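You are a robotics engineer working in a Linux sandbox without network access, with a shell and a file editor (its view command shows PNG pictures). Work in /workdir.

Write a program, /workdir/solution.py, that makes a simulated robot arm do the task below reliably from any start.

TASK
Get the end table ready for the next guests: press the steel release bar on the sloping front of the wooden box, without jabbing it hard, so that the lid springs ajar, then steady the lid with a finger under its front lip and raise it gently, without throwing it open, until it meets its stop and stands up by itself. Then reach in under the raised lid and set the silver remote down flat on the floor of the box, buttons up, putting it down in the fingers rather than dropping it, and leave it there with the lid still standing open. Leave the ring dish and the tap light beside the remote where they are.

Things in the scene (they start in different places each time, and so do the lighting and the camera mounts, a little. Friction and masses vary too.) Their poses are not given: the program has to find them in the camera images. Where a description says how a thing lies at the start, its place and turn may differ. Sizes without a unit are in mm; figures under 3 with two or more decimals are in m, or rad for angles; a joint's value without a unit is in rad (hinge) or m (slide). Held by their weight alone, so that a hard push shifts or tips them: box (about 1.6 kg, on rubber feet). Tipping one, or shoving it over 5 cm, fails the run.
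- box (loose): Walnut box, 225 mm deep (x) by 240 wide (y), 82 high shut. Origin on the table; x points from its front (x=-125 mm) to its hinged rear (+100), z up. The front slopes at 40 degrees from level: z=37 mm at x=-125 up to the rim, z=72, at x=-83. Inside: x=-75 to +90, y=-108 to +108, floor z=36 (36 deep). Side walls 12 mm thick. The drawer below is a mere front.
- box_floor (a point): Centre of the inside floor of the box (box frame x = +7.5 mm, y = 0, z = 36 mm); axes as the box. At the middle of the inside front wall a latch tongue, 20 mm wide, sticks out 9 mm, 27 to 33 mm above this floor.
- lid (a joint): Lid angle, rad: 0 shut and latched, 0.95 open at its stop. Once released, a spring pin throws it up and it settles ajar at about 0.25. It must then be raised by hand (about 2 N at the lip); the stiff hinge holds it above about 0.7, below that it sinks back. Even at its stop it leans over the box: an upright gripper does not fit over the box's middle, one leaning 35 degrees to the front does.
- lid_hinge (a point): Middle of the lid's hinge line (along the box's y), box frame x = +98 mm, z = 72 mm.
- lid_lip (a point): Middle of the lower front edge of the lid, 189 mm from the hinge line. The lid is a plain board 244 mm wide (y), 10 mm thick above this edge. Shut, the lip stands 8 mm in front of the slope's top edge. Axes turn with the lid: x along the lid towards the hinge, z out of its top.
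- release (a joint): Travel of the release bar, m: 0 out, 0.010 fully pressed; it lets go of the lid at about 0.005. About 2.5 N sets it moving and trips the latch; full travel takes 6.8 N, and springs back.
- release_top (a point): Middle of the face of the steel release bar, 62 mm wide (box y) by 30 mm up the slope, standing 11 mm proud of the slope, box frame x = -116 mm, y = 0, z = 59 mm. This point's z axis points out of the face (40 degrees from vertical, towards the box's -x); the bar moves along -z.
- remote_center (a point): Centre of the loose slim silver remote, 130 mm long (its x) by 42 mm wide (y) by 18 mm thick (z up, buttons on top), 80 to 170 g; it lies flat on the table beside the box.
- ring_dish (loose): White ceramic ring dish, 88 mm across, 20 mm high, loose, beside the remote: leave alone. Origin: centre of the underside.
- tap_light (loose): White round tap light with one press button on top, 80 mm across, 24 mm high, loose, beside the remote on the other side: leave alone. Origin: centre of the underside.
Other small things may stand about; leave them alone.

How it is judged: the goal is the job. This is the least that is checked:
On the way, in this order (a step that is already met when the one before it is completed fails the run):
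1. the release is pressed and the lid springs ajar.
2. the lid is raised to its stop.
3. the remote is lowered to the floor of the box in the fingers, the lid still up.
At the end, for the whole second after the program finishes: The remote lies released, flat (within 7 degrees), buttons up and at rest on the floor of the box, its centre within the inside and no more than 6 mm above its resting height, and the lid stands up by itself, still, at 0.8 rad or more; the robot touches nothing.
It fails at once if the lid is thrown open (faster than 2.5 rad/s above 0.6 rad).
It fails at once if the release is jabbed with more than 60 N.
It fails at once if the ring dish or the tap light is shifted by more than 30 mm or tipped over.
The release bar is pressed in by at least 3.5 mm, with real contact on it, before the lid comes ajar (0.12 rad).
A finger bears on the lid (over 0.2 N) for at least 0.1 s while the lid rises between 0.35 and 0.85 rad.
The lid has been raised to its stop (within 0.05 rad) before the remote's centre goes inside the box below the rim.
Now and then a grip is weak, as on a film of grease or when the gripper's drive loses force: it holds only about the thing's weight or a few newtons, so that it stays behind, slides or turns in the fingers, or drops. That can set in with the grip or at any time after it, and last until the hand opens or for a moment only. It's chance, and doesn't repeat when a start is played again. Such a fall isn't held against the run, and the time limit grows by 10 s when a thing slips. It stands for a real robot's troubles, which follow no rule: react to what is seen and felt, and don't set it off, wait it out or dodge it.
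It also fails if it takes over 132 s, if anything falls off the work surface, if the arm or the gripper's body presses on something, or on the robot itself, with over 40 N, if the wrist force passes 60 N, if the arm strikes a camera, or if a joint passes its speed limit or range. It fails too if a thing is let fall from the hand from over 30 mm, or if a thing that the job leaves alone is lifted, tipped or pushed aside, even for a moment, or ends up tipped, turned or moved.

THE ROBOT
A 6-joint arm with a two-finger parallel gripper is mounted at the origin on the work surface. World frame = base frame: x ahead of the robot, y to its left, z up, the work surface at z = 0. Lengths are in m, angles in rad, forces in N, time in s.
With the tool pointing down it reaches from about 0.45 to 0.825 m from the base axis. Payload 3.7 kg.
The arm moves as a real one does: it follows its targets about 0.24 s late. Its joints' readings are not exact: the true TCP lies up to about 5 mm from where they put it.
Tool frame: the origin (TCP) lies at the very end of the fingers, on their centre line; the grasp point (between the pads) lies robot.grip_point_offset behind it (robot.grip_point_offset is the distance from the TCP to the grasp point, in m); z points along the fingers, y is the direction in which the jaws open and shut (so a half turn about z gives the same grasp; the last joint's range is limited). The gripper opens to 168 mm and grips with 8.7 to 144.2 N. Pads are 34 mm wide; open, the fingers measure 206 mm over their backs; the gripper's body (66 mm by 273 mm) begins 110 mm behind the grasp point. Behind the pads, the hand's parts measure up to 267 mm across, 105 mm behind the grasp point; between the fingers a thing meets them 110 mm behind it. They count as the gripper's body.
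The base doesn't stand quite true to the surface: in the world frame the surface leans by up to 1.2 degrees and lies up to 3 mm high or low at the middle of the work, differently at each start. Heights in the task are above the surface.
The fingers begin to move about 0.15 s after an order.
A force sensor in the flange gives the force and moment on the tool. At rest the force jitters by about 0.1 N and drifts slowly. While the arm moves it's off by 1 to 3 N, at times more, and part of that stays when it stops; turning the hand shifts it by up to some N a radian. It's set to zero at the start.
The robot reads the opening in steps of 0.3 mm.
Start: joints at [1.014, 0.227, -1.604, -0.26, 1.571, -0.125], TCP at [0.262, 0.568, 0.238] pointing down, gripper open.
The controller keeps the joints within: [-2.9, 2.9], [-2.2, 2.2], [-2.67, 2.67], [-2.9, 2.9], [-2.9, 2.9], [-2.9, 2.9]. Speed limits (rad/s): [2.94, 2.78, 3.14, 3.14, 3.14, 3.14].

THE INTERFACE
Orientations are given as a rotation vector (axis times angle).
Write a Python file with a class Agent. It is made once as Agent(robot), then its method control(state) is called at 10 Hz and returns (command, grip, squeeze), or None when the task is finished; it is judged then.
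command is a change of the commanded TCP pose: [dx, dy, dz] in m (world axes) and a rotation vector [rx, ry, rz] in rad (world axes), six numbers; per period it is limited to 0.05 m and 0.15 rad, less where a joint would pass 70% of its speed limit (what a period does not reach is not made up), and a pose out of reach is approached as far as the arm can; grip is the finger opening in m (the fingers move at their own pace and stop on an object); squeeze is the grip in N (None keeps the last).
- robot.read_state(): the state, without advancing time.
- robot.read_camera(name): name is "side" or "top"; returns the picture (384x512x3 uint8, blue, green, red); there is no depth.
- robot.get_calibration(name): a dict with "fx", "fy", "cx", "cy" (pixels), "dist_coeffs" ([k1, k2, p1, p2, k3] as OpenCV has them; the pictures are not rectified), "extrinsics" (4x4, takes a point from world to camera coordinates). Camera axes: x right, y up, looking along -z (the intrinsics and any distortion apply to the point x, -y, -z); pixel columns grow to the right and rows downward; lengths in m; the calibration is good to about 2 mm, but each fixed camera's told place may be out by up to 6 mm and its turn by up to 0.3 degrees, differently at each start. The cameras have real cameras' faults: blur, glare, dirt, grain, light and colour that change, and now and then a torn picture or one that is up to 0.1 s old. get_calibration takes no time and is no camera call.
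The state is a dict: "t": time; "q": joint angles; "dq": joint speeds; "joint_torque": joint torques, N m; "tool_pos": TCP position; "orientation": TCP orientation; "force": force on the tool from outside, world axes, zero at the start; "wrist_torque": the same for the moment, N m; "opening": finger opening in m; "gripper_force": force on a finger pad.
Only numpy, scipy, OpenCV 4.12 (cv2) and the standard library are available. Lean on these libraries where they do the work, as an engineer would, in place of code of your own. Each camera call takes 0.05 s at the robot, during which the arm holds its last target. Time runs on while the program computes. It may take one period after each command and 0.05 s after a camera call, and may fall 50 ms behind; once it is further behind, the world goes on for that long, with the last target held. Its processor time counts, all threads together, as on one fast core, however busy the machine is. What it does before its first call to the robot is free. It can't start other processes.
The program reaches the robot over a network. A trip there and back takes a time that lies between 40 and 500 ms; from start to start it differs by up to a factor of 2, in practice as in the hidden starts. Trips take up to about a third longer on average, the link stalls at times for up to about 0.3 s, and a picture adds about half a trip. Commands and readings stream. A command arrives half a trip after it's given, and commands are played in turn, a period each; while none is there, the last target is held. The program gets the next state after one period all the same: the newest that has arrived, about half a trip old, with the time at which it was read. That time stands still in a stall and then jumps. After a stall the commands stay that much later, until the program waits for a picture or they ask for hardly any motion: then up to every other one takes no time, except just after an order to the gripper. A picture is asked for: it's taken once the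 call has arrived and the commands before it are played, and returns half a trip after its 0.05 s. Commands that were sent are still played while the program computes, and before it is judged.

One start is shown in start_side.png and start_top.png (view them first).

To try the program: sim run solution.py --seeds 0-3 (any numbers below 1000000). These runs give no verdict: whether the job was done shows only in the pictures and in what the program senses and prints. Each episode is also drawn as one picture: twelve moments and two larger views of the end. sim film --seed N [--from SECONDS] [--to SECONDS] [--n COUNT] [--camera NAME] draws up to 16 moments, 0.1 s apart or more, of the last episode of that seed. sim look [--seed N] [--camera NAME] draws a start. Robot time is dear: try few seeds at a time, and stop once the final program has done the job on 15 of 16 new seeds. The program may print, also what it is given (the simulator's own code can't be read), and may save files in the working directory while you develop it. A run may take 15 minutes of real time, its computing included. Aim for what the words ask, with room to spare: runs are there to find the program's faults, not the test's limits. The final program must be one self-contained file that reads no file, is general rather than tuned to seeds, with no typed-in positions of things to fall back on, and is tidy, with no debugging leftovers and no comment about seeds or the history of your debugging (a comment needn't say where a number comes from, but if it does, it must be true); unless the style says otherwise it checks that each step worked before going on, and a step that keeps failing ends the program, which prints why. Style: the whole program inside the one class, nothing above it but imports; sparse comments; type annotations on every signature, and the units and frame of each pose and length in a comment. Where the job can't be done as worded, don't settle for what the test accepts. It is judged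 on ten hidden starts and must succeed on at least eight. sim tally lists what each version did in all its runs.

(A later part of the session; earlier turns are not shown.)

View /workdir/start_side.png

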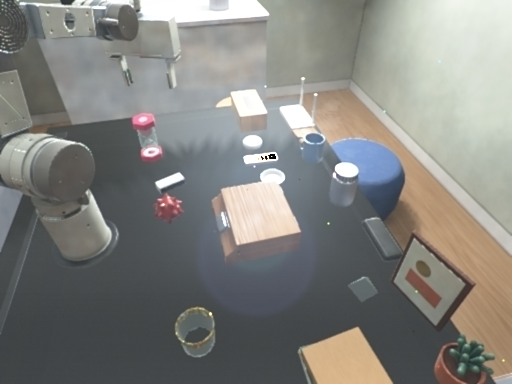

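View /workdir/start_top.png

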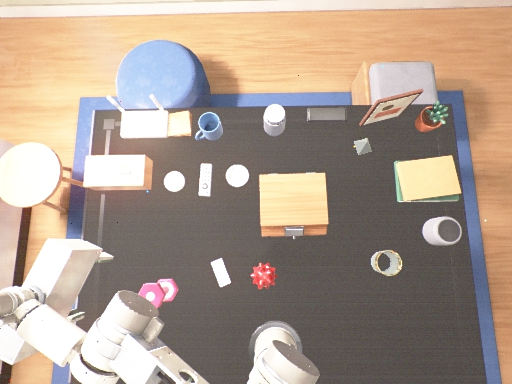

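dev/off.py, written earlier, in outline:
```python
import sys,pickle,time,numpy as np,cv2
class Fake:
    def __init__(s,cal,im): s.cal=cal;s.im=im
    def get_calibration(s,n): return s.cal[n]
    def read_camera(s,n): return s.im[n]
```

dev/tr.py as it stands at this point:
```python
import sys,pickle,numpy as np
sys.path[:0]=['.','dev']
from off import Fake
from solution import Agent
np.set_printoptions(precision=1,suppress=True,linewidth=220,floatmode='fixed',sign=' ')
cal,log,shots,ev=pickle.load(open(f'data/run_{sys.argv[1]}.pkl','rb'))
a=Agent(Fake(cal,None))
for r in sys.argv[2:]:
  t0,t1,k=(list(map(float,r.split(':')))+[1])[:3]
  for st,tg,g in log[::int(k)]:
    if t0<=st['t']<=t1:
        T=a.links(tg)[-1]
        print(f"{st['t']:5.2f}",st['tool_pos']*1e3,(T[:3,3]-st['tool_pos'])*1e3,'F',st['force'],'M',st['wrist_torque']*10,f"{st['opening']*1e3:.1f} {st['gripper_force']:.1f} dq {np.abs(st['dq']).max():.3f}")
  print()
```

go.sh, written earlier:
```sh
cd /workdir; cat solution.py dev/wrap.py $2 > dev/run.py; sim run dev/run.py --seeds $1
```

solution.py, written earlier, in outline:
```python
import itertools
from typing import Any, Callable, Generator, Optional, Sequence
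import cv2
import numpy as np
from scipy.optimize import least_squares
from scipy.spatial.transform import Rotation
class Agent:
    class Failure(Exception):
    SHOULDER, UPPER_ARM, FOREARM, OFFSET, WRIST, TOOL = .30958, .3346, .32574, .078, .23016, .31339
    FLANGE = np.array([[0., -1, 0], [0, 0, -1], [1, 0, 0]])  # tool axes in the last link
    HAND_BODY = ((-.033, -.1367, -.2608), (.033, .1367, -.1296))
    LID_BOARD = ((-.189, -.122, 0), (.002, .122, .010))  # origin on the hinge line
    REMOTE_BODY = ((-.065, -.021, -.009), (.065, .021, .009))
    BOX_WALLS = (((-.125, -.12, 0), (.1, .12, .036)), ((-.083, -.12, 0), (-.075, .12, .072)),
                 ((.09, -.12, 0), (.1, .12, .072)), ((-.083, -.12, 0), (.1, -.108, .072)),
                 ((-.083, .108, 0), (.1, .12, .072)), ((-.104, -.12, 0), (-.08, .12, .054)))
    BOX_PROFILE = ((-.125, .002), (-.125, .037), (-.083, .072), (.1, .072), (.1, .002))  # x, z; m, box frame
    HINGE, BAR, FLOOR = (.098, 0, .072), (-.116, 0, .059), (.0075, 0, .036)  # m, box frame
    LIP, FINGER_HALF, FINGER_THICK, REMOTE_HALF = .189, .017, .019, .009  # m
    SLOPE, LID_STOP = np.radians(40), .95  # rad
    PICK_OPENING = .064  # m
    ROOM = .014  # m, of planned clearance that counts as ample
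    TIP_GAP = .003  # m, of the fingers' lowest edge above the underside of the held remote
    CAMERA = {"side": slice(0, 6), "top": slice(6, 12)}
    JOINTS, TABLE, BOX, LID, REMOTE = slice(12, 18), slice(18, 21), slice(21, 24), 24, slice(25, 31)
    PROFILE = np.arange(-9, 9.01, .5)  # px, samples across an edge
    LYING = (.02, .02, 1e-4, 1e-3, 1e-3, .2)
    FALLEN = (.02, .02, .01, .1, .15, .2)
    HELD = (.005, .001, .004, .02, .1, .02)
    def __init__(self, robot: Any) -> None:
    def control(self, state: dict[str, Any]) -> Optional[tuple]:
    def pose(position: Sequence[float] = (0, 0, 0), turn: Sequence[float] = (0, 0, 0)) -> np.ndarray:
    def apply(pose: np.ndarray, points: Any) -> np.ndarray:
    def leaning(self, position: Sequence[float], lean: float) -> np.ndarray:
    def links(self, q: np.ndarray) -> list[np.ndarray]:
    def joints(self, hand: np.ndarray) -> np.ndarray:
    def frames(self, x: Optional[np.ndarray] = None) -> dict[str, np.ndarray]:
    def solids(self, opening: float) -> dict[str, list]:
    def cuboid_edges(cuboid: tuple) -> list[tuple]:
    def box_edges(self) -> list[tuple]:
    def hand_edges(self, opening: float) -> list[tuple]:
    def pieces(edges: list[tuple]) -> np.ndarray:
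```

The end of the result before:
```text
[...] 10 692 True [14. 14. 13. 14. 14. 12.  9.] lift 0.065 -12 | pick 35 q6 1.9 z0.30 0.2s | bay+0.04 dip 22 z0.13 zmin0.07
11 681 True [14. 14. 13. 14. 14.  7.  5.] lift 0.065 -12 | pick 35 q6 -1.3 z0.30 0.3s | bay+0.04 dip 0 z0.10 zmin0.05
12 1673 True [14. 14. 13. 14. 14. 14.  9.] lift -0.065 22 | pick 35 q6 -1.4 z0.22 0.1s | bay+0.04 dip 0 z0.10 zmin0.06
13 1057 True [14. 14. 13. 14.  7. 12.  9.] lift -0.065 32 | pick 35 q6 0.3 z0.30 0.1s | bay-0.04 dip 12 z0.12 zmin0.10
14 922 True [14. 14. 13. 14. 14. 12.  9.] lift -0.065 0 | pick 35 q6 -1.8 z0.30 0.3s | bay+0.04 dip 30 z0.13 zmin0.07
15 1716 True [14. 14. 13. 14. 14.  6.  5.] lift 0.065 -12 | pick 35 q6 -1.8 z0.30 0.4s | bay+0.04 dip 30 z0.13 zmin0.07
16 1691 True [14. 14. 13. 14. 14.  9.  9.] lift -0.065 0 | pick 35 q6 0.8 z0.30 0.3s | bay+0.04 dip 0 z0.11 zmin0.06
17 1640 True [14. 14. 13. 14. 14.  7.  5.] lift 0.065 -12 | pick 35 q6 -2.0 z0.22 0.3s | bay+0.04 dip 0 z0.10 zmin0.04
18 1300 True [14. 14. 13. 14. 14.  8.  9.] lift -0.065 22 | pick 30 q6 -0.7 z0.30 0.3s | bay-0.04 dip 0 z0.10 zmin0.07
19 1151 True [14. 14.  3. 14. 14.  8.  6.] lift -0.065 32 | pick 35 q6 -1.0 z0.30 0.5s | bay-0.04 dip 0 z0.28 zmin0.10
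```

```bash
cd /workdir; bash dev/go.sh 1-4
```

```text
seed 1: ran (62.36 s, 1.42 s of it while the program computed)
  peaks (forces smoothed over 0.04 s; joint_speed as a share of its limit): {'wrist_N': 6.87, 'joint_speed': 0.31}
  printed:
    [  1.2] fit b77 l75 r70 s65 t85 box [ 570. -199.  179.] lid 0.000 tcp [0. 0. 0.] table [643. 245.   9.] [ 5.5 -5.2 -0.   0.   0.   2.2]
    [  1.2] lift [-0.06  0.  ]
    [  7.8] fit h96 b64 l73 r73 s69 t86 box [ 574. -202.  178.] lid 0.000 tcp [-0.4  0.9 -0.4] table [647. 242.   9.] [ 9.7 -4.9 -0.   0.   0.   2.2]
    [ 13.9] fit h96 b52 l78 r70 s66 t80 box [ 573. -202.  178.] lid 0.244 tcp [-0.7  1.  -0.8] table [647. 243.   9.] [ 9.6 -4.5 -0.   0.   0.   2.2]
    [ 24.7] feel True 7.9 expected 6.0
    [ 29.2] fit h100 b82 l87 r75 s82 t90 box [ 573. -202.  178.] lid 0.941 tcp [-0.7  1.1 -1.4] table [647. 243.   9.] [ 9.4 -4.6 -0.   0.   0.   2.2]
    [ 29.2] pick [0.61 0.  ]
    [ 35.6] fit h73 b86 l73 r76 s73 t85 box [ 572. -202.  177.] lid 0.941 tcp [-1.7 -1.6 -1.8] table [645. 243.   9.] [ 8.  -5.4 -0.   0.   0.   2.2]
    [ 40.3] feel False 3.7 expected 4.0
    [ 45.9] fit h88 b84 l83 r60 s76 t91 box [ 572. -202.  175.] lid 0.941 tcp [-2.5 -0.2 -2.4] hand [-9.  0.  0.] [ 3.7 -0.1 -0.8  0.2  6.5 -0.2]
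    [ 55.2] feel True 6.2 expected 5.0
    [ 60.6] fit h90 b74 l92 r77 s80 t95 box [ 572. -202.  175.] lid 0.941 tcp [-2.2  0.4 -2.5] box [ 1. 39. 45.] [-6.5  1.3 -0.4 -0.8 -0.9  2.9]
    Done: the remote lies in the box and the lid stands open.
    /workdir/data/run_4078.pkl
seed 2: ran (142.13 s, 3.89 s of it while the program computed)
  peaks (forces smoothed over 0.04 s; joint_speed as a share of its limit): {'wrist_N': 8.87, 'joint_speed': 0.32}
  printed:
    [  0.9] fit b95 l89 r80 s78 t99 box [ 576.  211. -160.] lid 0.000 tcp [ 0. -0.  0.] table [ 678. -153.    9.] [-3.  -1.1  0.   0.   0.  -0.9]
    [  0.9] lift [ 0.06 -0.  ]
    [  5.4] fit h86 b57 l90 r80 s72 t96 box [ 572.  213. -159.] lid 0.000 tcp [0.5 0.1 0.2] table [ 674. -151.    9.] [-7.  -3.1  0.   0.   0.  -0.9]
    [ 10.9] fit h83 b67 l87 r80 s72 t94 box [ 571.  214. -163.] lid 0.236 tcp [0.2 0.4 0. ] table [ 673. -151.    9.] [-7.3 -3.1  0.   0.   0.  -1. ]
    [ 22.5] feel True 7.6 expected 6.0
    [ 26.9] fit h77 b87 l91 r80 s79 t95 box [ 571.  214. -162.] lid 0.960 tcp [-0.1  0.5 -0.2] table [ 673. -151.    9.] [-7.6 -3.1  0.   0.   0.  -1.1]
    [ 26.9] pick [0.61 0.  ]
    [ 32.7] fit h83 b90 l94 r67 s70 t95 box [ 572.  213. -163.] lid 0.961 tcp [-0.6  0.6 -1.1] table [ 674. -152.    9.] [-6.3 -3.8  0.   0.   0.  -1.1]
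    [ 37.0] feel False 3.3 expected 4.0
    [ 41.8] fit h94 b83 l93 r45 s76 t99 box [ 572.  212. -164.] lid 0.960 tcp [-0.9 -0.1 -1. ] hand [-16.   0.   1.] [-2.4 -0.  -0.9  0.1  0.6  0. ]
    [ 49.1] feel True 3.7 expected 4.0
    Trying again: the remote did not stay put in the fingers.
    [ 56.9] fit h69 b86 l93 r80 s79 t92 box [ 572.  212. -164.] lid 0.961 tcp [ 0.2 -0.2 -1.2] table [ 673. -153.   10.] [-2.1 -0.3  1.3  3.8  0.7 -1. ]
    [ 56.9] fit r80 s67 t93 box [ 572.  212. -164.] lid 0.961 tcp [ 0.2 -0.2 -1.2] table [ 673. -153.    9.] [ 0.1 -0.   0.   0.   0.  -0.3]
    [ 56.9] pick [0.61 0.  ]
    [ 63.8] fit h83 b88 l95 r80 s78 t93 box [ 572.  212. -164.] lid 0.962 tcp [-0.9  0.3 -0.7] table [ 674. -153.    9.] [ 0.5  0.2  0.   0.   0.  -0.4]
    [ 68.1] feel False 3.4 expected 4.0
    [ 72.8] fit h94 b83 l93 r62 s78 t99 box [ 572.  212. -164.] lid 0.961 tcp [-0.9 -0.1 -0.9] hand [-17.   0.   4.] [-2.1 -0.1 -2.3  0.2  3.7  0. ]
    [ 80.5] feel True 3.9 expected 4.0
    Trying again: the remote did not stay put in the fingers.
    [ 88.2] fit h73 b83 l93 r80 s79 t91 box [ 571.  212. -164.] lid 0.962 tcp [-0.  -0.2 -1.4] table [ 674. -153.   10.] [-1.3 -0.8  0.9  4.1  1.2 -0.9]
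    [ 88.2] fit r80 s67 t93 box [ 571.  212. -164.] lid 0.962 tcp [-0.  -0.2 -1.4] table [ 674. -154.    9.] [ 0.1 -0.1  0.   0.   0.  -0.4]
    [ 88.2] pick [0.61 0.  ]
    [ 95.1] fit h86 b85 l95 r73 s76 t93 box [ 572.  212. -164.] lid 0.962 tcp [-1.1  0.4 -0.5] table [ 674. -154.    9.] [ 0.3  0.1  0.   0.   0.  -0.5]
    [ 99.4] feel False 3.4 expected 4.0
    [100.9] ALARM 0.031312 [-2.6 -0.1 -1.6]
    Trying again: the remote slipped out of the fingers.
    [108.5] fit h81 b85 l93 r80 s80 t93 box [ 571.  212. -164.] lid 0.963 tcp [-0.  -0.2 -1.4] table [ 673. -153.   10.] [-1.5 -1.1  0.8  4.   1.  -1.2]
    [108.5] fit r80 s67 t93 box [ 571.  212. -164.] lid 0.963 tcp [-0.  -0.2 -1.4] table [ 673. -154.    9.] [ 0.  -0.1  0.   0.   0.  -0.3]
    [108.5] pick [0.61 0.  ]
    [115.5] fit h86 b88 l95 r80 s80 t93 box [ 572.  212. -164.] lid 0.963 tcp [-1.2  0.4 -0.4] table [ 673. -154.    9.] [ 0.3  0.2  0.   0.   0.  -0.2]
    [119.8] feel False 3.4 expected 4.0
    [124.5] fit h94 b69 l94 r62 s78 t93 box [ 571.  212. -164.] lid 0.963 tcp [-1.1 -0.1 -0.9] hand [-17.   0.   4.] [-2.  -0.1 -2.3  0.2  3.8  0. ]
    [132.5] feel True 4.0 expected 4.0
    Trying again: the remote did not stay put in the fingers.
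    [140.4] fit h73 b83 l93 r80 s78 t92 box [ 571.  212. -164.] lid 0.963 tcp [-0.  -0.2 -1.4] table [ 673. -154.   10.] [-0.9 -1.4  0.6  3.8  1.1 -1.1]
    [140.4] fit r80 s67 t93 box [ 571.  212. -164.] lid 0.963 tcp [-0.  -0.2 -1.4] table [ 674. -155.    9.] [ 0.5 -0.2 -0.   0.   0.  -0.4]
    Giving up: the remote did not stay put in the fingers
    /workdir/data/run_608.pkl
seed 3: ran (60.08 s, 1.64 s of it while the program computed)
  peaks (forces smoothed over 0.04 s; joint_speed as a share of its limit): {'wrist_N': 11.41, 'joint_speed': 0.32}
  printed:
    [  1.1] fit b71 l92 r80 s71 t96 box [ 533. -178.   30.] lid -0.000 tcp [ 0. -0.  0.] table [663. 115.   9.] [ 0.3 -3.1  0.   0.  -0.  -1.1]
    [  1.1] lift [-0.06  0.38]
    [  7.9] fit h94 b44 l90 r80 s67 t98 box [ 533. -177.   37.] lid -0.000 tcp [ 0.4 -0.1  0.6] table [664. 116.   9.] [ 1.3 -2.9  0.   0.  -0.  -1.2]
    [ 14.0] fit h96 b38 l71 r80 s62 t78 box [ 534. -177.   36.] lid 0.237 tcp [ 0.7 -0.1  0.9] table [664. 116.   9.] [ 1.5 -3.   0.   0.  -0.  -1.2]
    [ 23.8] feel True 5.8 expected 6.0
    [ 28.0] fit h93 b63 l76 r88 s67 t88 box [ 534. -178.   35.] lid 0.941 tcp [0.4 0.4 0.1] table [664. 116.   9.] [ 1.7 -2.4  0.   0.  -0.  -1.2]
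    [ 28.0] pick [0.52 0.  ]
    [ 34.1] fit h88 b78 l82 r80 s73 t90 box [ 534. -177.   36.] lid 0.944 tcp [-0.8  1.  -0.9] table [664. 117.   9.] [ 1.8 -1.6  0.   0.  -0.  -1.2]
    [ 38.8] feel False 3.6 expected 4.0
    [ 44.1] fit h94 b73 l83 r86 s73 t94 box [ 534. -178.   36.] lid 0.945 tcp [-0.8  0.  -1.2] hand [-11.   0.  -5.] [-0.9 -0.1  1.8  0.  -0.4 -0.4]
    [ 52.6] feel True 5.8 expected 5.0
    [ 58.4] fit h82 b68 l77 r93 s72 t85 box [ 534. -178.   35.] lid 0.945 tcp [-0.7  0.2 -1.2] box [ 9. 38. 46.] [ 1.6  0.3  0.7  0.2 -0.2  1. ]
    Done: the remote lies in the box and the lid stands open.
    /workdir/data/run_2761.pkl
seed 4: ran (150.25 s, 3.76 s of it while the program computed)
  peaks (forces smoothed over 0.04 s; joint_speed as a share of its limit): {'wrist_N': 9.28, 'joint_speed': 0.34}
  printed:
    [  0.9] fit b68 l88 r83 s63 t96 box [ 537.  247. -168.] lid 0.000 tcp [0. 0. 0.] table [ 599. -268.    9.] [ 1.7 -0.7  0.  -0.   0.  -2.2]
    [  0.9] lift [ 0.06 -0.  ]
    [  5.4] fit h55 b58 l86 r83 s56 t98 box [ 539.  249. -167.] lid 0.000 tcp [-1.8 -0.5 -1.9] table [ 600. -266.    9.] [ 1.8  1.7  0.  -0.  -0.  -2.2]
    [ 11.1] fit h65 b65 l93 r83 s67 t96 box [ 539.  250. -164.] lid 0.237 tcp [-1.9 -0.4 -2. ] table [ 600. -266.    9.] [ 1.5  1.8  0.  -0.  -0.  -2.2]
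    [ 21.3] feel True 7.0 expected 6.0
    [ 25.6] fit h72 b89 l90 r80 s78 t94 box [ 538.  250. -167.] lid 0.957 tcp [-1.8 -0.4 -2.6] table [ 600. -266.    9.] [ 1.1  1.9  0.  -0.  -0.  -2.2]
    [ 25.6] pick [0.61 0.  ]
    [ 32.0] fit h94 b95 l93 r92 s95 t93 box [ 539.  248. -166.] lid 0.956 tcp [-3.  -0.1 -4.5] table [ 601. -268.    9.] [ 3.3  1.5  0.  -0.  -0.  -2.2]
    [ 36.4] feel False 3.5 expected 4.0
    [ 41.9] fit h83 b88 l90 r72 s77 t95 box [ 539.  248. -168.] lid 0.954 tcp [-3.  -1.3 -4.2] hand [-15.   0.   6.] [-0.5 -0.3 -3.9 -0.   1.2  0. ]
    [ 50.2] feel True 4.1 expected 4.0
    Trying again: the remote did not stay put in the fingers.
    [ 58.5] fit h70 b91 l90 r80 s81 t92 box [ 539.  248. -167.] lid 0.954 tcp [ 0.6 -2.1 -4.8] table [ 602. -268.    9.] [-0.  -2.9  0.4 -0.6  0.1 -2.2]
    [ 58.5] fit r80 s67 t93 box [ 539.  248. -167.] lid 0.954 tcp [ 0.6 -2.1 -4.8] table [ 602. -268.    9.] [-0.   0.2  0.  -0.   0.  -0. ]
    [ 58.5] pick [0.61 0.  ]
    [ 65.9] fit h89 b93 l91 r79 s89 t91 box [ 539.  248. -166.] lid 0.954 tcp [-3.4 -0.2 -4.9] table [ 602. -268.    9.] [ 0.   0.3  0.  -0.   0.  -0.2]
    [ 70.3] feel False 3.5 expected 4.0
    [ 71.9] ALARM 0.027056 [ 1.1  4.4 -1.8]
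    Trying again: the remote slipped out of the fingers.
    [ 80.1] fit h67 b81 l90 r83 s73 t92 box [ 539.  247. -167.] lid 0.954 tcp [ 0.7 -2.1 -5.1] table [ 602. -269.    9.] [-3.9 -3.2  0.4 -0.3  0.3 -2.1]
    [ 80.1] fit r83 s73 t93 box [ 539.  247. -167.] lid 0.954 tcp [ 0.7 -2.1 -5.1] table [ 602. -269.    9.] [-0.1  0.2  0.  -0.   0.  -0.1]
    [ 80.1] pick [0.61 0.  ]
    [ 87.3] fit h94 b93 l91 r100 s95 t92 box [ 539.  248. -166.] lid 0.954 tcp [-3.5 -0.2 -4.9] table [ 602. -268.    9.] [-0.1  0.3  0.  -0.   0.  -0.2]
    [ 91.7] feel False 3.5 expected 4.0
    [ 97.1] fit h86 b88 l91 r68 s78 t96 box [ 539.  247. -167.] lid 0.953 tcp [-3.  -1.5 -4.4] hand [-16.   0.   5.] [-0.9 -0.2 -3.4  0.   4.1 -0. ]
    [105.3] feel True 4.0 expected 4.0
    Trying again: the remote did not stay put in the fingers.
    [113.7] fit h70 b83 l90 r87 s77 t92 box [ 539.  248. -167.] lid 0.953 tcp [ 0.7 -2.1 -5.3] table [ 602. -269.   10.] [-2.9 -3.   0.6 -0.5  0.3 -2.1]
    [113.7] fit r87 s80 t93 box [ 539.  248. -167.] lid 0.953 tcp [ 0.7 -2.1 -5.3] table [ 603. -269.    9.] [-0.1  0.2  0.  -0.   0.  -0.2]
    [113.7] pick [0.61 0.  ]
    [121.1] fit h94 b93 l91 r93 s94 t92 box [ 539.  248. -166.] lid 0.953 tcp [-3.7 -0.1 -5.1] table [ 603. -269.    9.] [-0.1  0.4  0.  -0.   0.  -0.3]
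    [125.5] feel False 3.4 expected 4.0
    [130.9] fit h89 b88 l90 r76 s81 t95 box [ 539.  247. -167.] lid 0.953 tcp [-3.1 -1.5 -4.5] hand [-15.   0.   5.] [-0.7 -0.2 -3.3  0.   0.8  0. ]
    [139.9] feel True 6.2 expected 4.0
    Trying again: the remote did not stay put in the fingers.
    [148.4] fit h63 b84 l90 r83 s74 t92 box [ 539.  247. -167.] lid 0.953 tcp [ 0.7 -2.1 -5.5] table [ 603. -269.   10.] [-2.7 -2.6  0.6 -0.6  0.1 -2.3]
    [148.4] fit r80 s67 t93 box [ 539.  247. -167.] lid 0.953 tcp [ 0.7 -2.1 -5.5] table [ 603. -269.    9.] [-0.1  0.2  0.  -0.   0.   0. ]
    Giving up: the remote did not stay put in the fingers
    /workdir/data/run_2737.pkl
seed 1 drawn, picture: /workdir/pics/film_26_1.png
seed 2 drawn, picture: /workdir/pics/film_26_2.png
seed 3 drawn, picture: /workdir/pics/film_26_3.png
seed 4 drawn, picture: /workdir/pics/film_26_4.png
4 run
```

```bash
cd /workdir; cat > dev/sh.py <<'E'
import sys;sys.path[:0]=['.','dev']
from off import *
from solution import Agent
def at(run,i):
    cal,log,shots,ev=pickle.load(open(f'data/run_{run}.pkl','rb'))
    raw,st,x,on,rp,pre=shots[i]; f=Fake(cal,raw); f.read_state=lambda:st
    a=Agent(f); a.state=st; a.photograph(); a.x=x.copy(); a.remote_on=on; a.remote_pose=rp; a.cov=pre[1].copy(); a.pre=pre; return a
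if __name__=='__main__':
  out=[]
  for s in sys.argv[1:]:
    r,i=s.split(':'); a=at(r,int(i)); c=a.frames()['remote'][:3,3]
    out.append(np.vstack([np.hstack([draw(a,n,p,c,70,5) for n in a.CAMERA]) for p in((),('remote','hand','box','lid'))]))
  while len(out)%3: out.append(out[0]*0)
  cv2.imwrite('m1.png',np.vstack([np.hstack(out[i:i+3]) for i in range(0,len(out),3)]))
E
python3 dev/sh.py 608:5 608:9 4078:5 2737:5 2737:12 1823:5; python3 dev/tr.py 608 37:40.5 99.4:101.3
```

View /workdir/m1.png

```text
37.01 [ 681.4 -161.1   13.1] [-0.0 -0.0 -0.7] F [-2.1 -0.2  0.3] M [ 11.2  10.3   0.2] 64.1 0.0 dq 0.011
37.12 [ 681.4 -161.1   12.7] [ 0.0 -0.0 -0.3] F [-2.0  0.2  0.2] M [ 11.2  10.3   0.0] 64.1 0.0 dq 0.008
37.22 [ 681.4 -161.1   12.5] [ 0.0 -0.0 -0.1] F [-2.0  0.1  0.0] M [ 11.2  10.4   0.1] 64.1 0.0 dq 0.003
37.32 [ 681.4 -161.1   12.5] [ 0.0 -0.0 -0.0] F [-2.1 -0.0  0.2] M [11.3 10.4 -0.0] 64.1 0.0 dq 0.001
37.42 [ 681.4 -161.1   12.5] [-0.0  0.0 -0.1] F [-2.2  0.1 -0.0] M [ 11.1  10.3   0.1] 64.1 0.0 dq 0.000
37.51 [ 681.4 -161.1   12.5] [-0.0 -0.0 -0.1] F [-2.2 -0.0  0.2] M [ 11.1  10.3   0.0] 63.5 0.0 dq 0.001
37.61 [ 681.4 -161.1   12.4] [-0.0 -0.0 -0.0] F [-1.8 -0.1  0.2] M [ 11.2  10.4   0.1] 52.0 0.0 dq 0.001
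37.72 [ 681.5 -161.1   12.4] [ 0.1 -0.0  4.0] F [-2.0  0.1  0.5] M [ 11.4  10.1   0.3] 42.0 20.0 dq 0.001
37.81 [ 681.4 -161.1   12.4] [ 0.3 -0.1 12.1] F [-2.1 -0.1  0.2] M [ 11.0  10.0   0.1] 42.0 20.0 dq 0.001
37.91 [ 681.4 -161.1   12.4] [ 0.7 -0.2 24.2] F [-2.1 -0.0  0.6] M [ 10.9  10.0   0.2] 42.0 20.0 dq 0.001
38.01 [ 681.5 -161.1   12.4] [-1.6  1.0 38.9] F [-2.1 -0.1  0.7] M [ 10.9  10.1   0.1] 42.0 20.0 dq 0.001
38.11 [ 681.4 -161.1   12.4] [-7.3  3.5 55.7] F [-2.0 -0.4  0.5] M [ 10.9  10.1   0.1] 42.0 20.0 dq 0.001
38.22 [ 681.5 -161.1   12.7] [-16.4   7.5  69.9] F [-2.3 -0.3 -1.0] M [ 12.3  11.0   0.2] 42.0 20.0 dq 0.031
38.31 [ 681.3 -161.0   14.4] [-28.9  13.2  79.7] F [-3.0 -0.3 -2.2] M [ 12.7  11.7   0.1] 42.0 20.0 dq 0.132
38.42 [ 681.3 -161.0   21.2] [-45.5  20.9  81.4] F [-2.3 -0.8 -2.4] M [ 12.8  11.7   0.1] 42.0 20.0 dq 0.270
38.52 [ 681.4 -160.8   31.7] [-62.8  28.8  77.7] F [-1.9 -0.0 -2.8] M [ 12.5  11.0   0.1] 42.0 20.0 dq 0.406
38.62 [ 679.8 -159.8   44.6] [-78.7  36.3  70.3] F [-1.3 -0.4 -2.3] M [ 12.4  10.7   0.3] 42.0 20.0 dq 0.560
38.71 [ 676.3 -158.0   58.3] [-92.8  43.4  60.8] F [-2.0 -0.8 -1.5] M [ 11.7  10.4   0.4] 42.0 20.0 dq 0.680
38.81 [ 669.7 -154.9   73.6] [-103.9   49.5   48.5] F [-0.9 -0.4 -2.0] M [ 10.8   9.8   0.3] 42.0 20.0 dq 0.760
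38.92 [ 658.5 -149.9   88.0] [-110.3   53.9   36.0] F [-1.3 -0.9 -0.6] M [ 9.9  9.3  0.4] 42.0 20.0 dq 0.806
39.01 [ 645.9 -144.3   97.9] [-115.3   58.1   27.1] F [-1.7 -0.5 -0.3] M [ 9.0  9.4  0.1] 42.0 20.0 dq 0.815
39.11 [ 630.2 -137.3  106.7] [-115.6   61.8   18.4] F [-1.3 -1.4 -1.6] M [ 8.2  9.0  0.1] 42.0 20.0 dq 0.793
39.22 [ 612.0 -128.7  114.0] [-108.9   66.2   10.9] F [-1.8 -0.9 -0.6] M [ 7.1  8.8  0.1] 42.0 20.0 dq 0.757
39.32 [ 594.5 -120.1  118.9] [-98.8  72.4   5.5] F [-1.7 -1.1 -0.7] M [ 6.2  8.6  0.0] 42.0 20.0 dq 0.726
39.42 [ 576.8 -111.1  122.5] [-84.4  79.8   1.6] F [-1.6 -0.7 -0.8] M [ 5.3  8.2  0.0] 42.0 20.0 dq 0.699
39.52 [ 559.0 -101.8  125.0] [-66.3  87.5  -0.8] F [-1.7 -0.5 -0.8] M [ 4.4  8.0 -0.0] 42.0 20.0 dq 0.677
39.62 [541.6 -92.1 126.6] [-46.8  92.3  -2.1] F [-2.1 -1.9 -0.5] M [ 3.2  8.1 -0.1] 42.0 20.0 dq 0.642
39.71 [527.1 -82.6 127.5] [-30.7  93.3  -2.8] F [-1.6 -2.0 -1.0] M [ 2.1  8.2 -0.1] 42.0 20.0 dq 0.570
39.80 [514.9 -72.1 128.0] [-17.7  89.3  -3.1] F [-2.3 -1.2  0.3] M [ 1.2  8.1 -0.3] 42.0 20.0 dq 0.462
39.92 [503.9 -56.7 127.9] [-6.2 76.5 -3.0] F [-3.0 -2.0 -0.9] M [ 0.6  8.1 -0.2] 42.0 20.0 dq 0.304
40.02 [498.5 -41.0 127.3] [-0.9 60.8 -2.4] F [-3.2 -1.5  0.0] M [ 0.2  7.7 -0.3] 42.0 20.0 dq 0.290
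40.11 [496.4 -25.3 126.2] [ 1.2 45.1 -1.3] F [-2.2 -0.9 -1.3] M [ 0.8  7.3 -0.0] 42.0 20.0 dq 0.339
40.22 [495.6  -8.0 124.9] [  2.0  27.8   0.0] F [-1.5 -0.9 -1.0] M [ 1.5  7.0  0.3] 42.0 20.0 dq 0.310
40.32 [ 495.7    4.0  124.4] [  1.9  15.8   0.5] F [-1.9 -0.1 -2.0] M [ 1.6  6.8  0.2] 42.0 20.0 dq 0.237
40.38 [ 496.3    9.9  124.5] [ 1.3  9.9  0.4] F [-1.2 -0.1 -1.6] M [ 1.7  6.4  0.2] 42.0 20.0 dq 0.177

99.41 [ 682.1 -162.4   12.5] [-0.0  0.0 -0.6] F [-2.4 -0.2  0.4] M [ 11.2  10.3   0.0] 64.1 0.0 dq 0.011
99.51 [ 682.1 -162.4   12.1] [ 0.0  0.0 -0.3] F [-2.6 -0.4  0.3] M [ 11.2  10.3   0.1] 64.1 0.0 dq 0.008
99.60 [ 682.1 -162.4   11.9] [ 0.0 -0.0 -0.1] F [-2.5 -0.4  0.3] M [ 11.3  10.3   0.1] 64.1 0.0 dq 0.003
99.70 [ 682.1 -162.4   11.9] [ 0.0 -0.0 -0.0] F [-2.9 -0.4  0.1] M [ 11.2  10.2   0.1] 64.1 0.0 dq 0.001
99.81 [ 682.1 -162.4   11.9] [-0.0  0.0 -0.1] F [-2.7 -0.4  0.1] M [ 11.2  10.3   0.1] 64.1 0.0 dq 0.000
99.90 [ 682.1 -162.4   11.9] [-0.0 -0.0 -0.1] F [-2.9 -0.3  0.2] M [ 11.2  10.3   0.1] 63.5 0.0 dq 0.001
100.00 [ 682.1 -162.4   11.9] [-0.0  0.0 -0.0] F [-2.7 -0.3  0.7] M [ 11.2  10.3   0.1] 52.0 0.0 dq 0.002
100.09 [ 682.1 -162.4   11.9] [ 0.1 -0.0  4.0] F [-2.7 -0.1  0.2] M [ 11.6  10.2   0.2] 42.0 20.0 dq 0.001
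100.21 [ 682.1 -162.4   11.9] [ 0.4 -0.1 12.1] F [-2.9 -0.3  0.7] M [ 11.1  10.0   0.1] 42.0 20.0 dq 0.001
100.31 [ 682.1 -162.4   11.9] [ 0.8 -0.1 24.2] F [-2.8 -0.3  0.4] M [ 11.2   9.8   0.3] 42.0 4.9 dq 0.001
100.40 [ 682.1 -162.4   11.9] [-1.5  1.0 39.0] F [-2.8 -0.4  0.3] M [ 11.1   9.9   0.3] 42.0 3.7 dq 0.000
100.51 [ 682.1 -162.4   11.9] [-7.2  3.6 55.8] F [-2.8 -0.4  0.5] M [ 11.2   9.9   0.3] 42.0 3.6 dq 0.000
100.59 [ 682.2 -162.5   12.1] [-16.3   7.6  70.0] F [-3.0 -0.3 -0.5] M [11.7 11.0 -0.0] 42.0 3.6 dq 0.019
100.71 [ 682.0 -162.4   14.4] [-28.9  13.4  79.3] F [-2.4 -0.2 -1.9] M [ 12.2  10.7   0.1] 42.0 3.6 dq 0.142
100.79 [ 682.0 -162.4   19.4] [-45.5  21.1  82.7] F [-2.4 -0.3 -1.4] M [12.0 11.1 -0.0] 42.0 3.6 dq 0.247
100.89 [ 682.2 -162.2   29.4] [-45.7  20.9  72.7] F [-2.6 -0.1 -1.6] M [11.3 10.2 -0.1] 31.3 0.0 dq 0.381
101.01 [ 680.8 -160.3   44.3] [-44.3  19.1  57.8] F [-3.3 -0.2 -0.8] M [ 11.5   9.7   0.4] 4.0 0.0 dq 0.558
101.11 [ 676.9 -158.2   59.3] [-40.3  16.9  42.9] F [-1.6  0.2 -1.6] M [ 10.7   9.5   0.1] 0.6 0.0 dq 0.686
101.21 [ 670.0 -155.0   74.4] [-33.4  13.7  27.7] F [-1.8 -0.8 -0.6] M [ 9.9  8.8  0.2] 0.6 0.0 dq 0.761
101.30 [ 660.5 -150.8   86.6] [-24.0   9.5  15.5] F [-0.9 -0.8  0.2] M [ 9.5  9.1  0.2] 0.6 0.0 dq 0.796

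Traceback (most recent call last):
  File "/workdir/dev/sh.py", line 12, in <module>
    out.append(np.vstack([np.hstack([draw(a,n,p,c,70,5) for n in a.CAMERA]) for p in((),('remote','hand','box','lid'))]))
                                     ~~~~^^^^^^^^^^^^^^
  File "/workdir/dev/off.py", line 10, in draw
    F=a.frames(a.x,a.state['q']); V=a.view(name,a.x)
TypeError: Agent.frames() takes from 1 to 2 positional arguments but 3 were given
```

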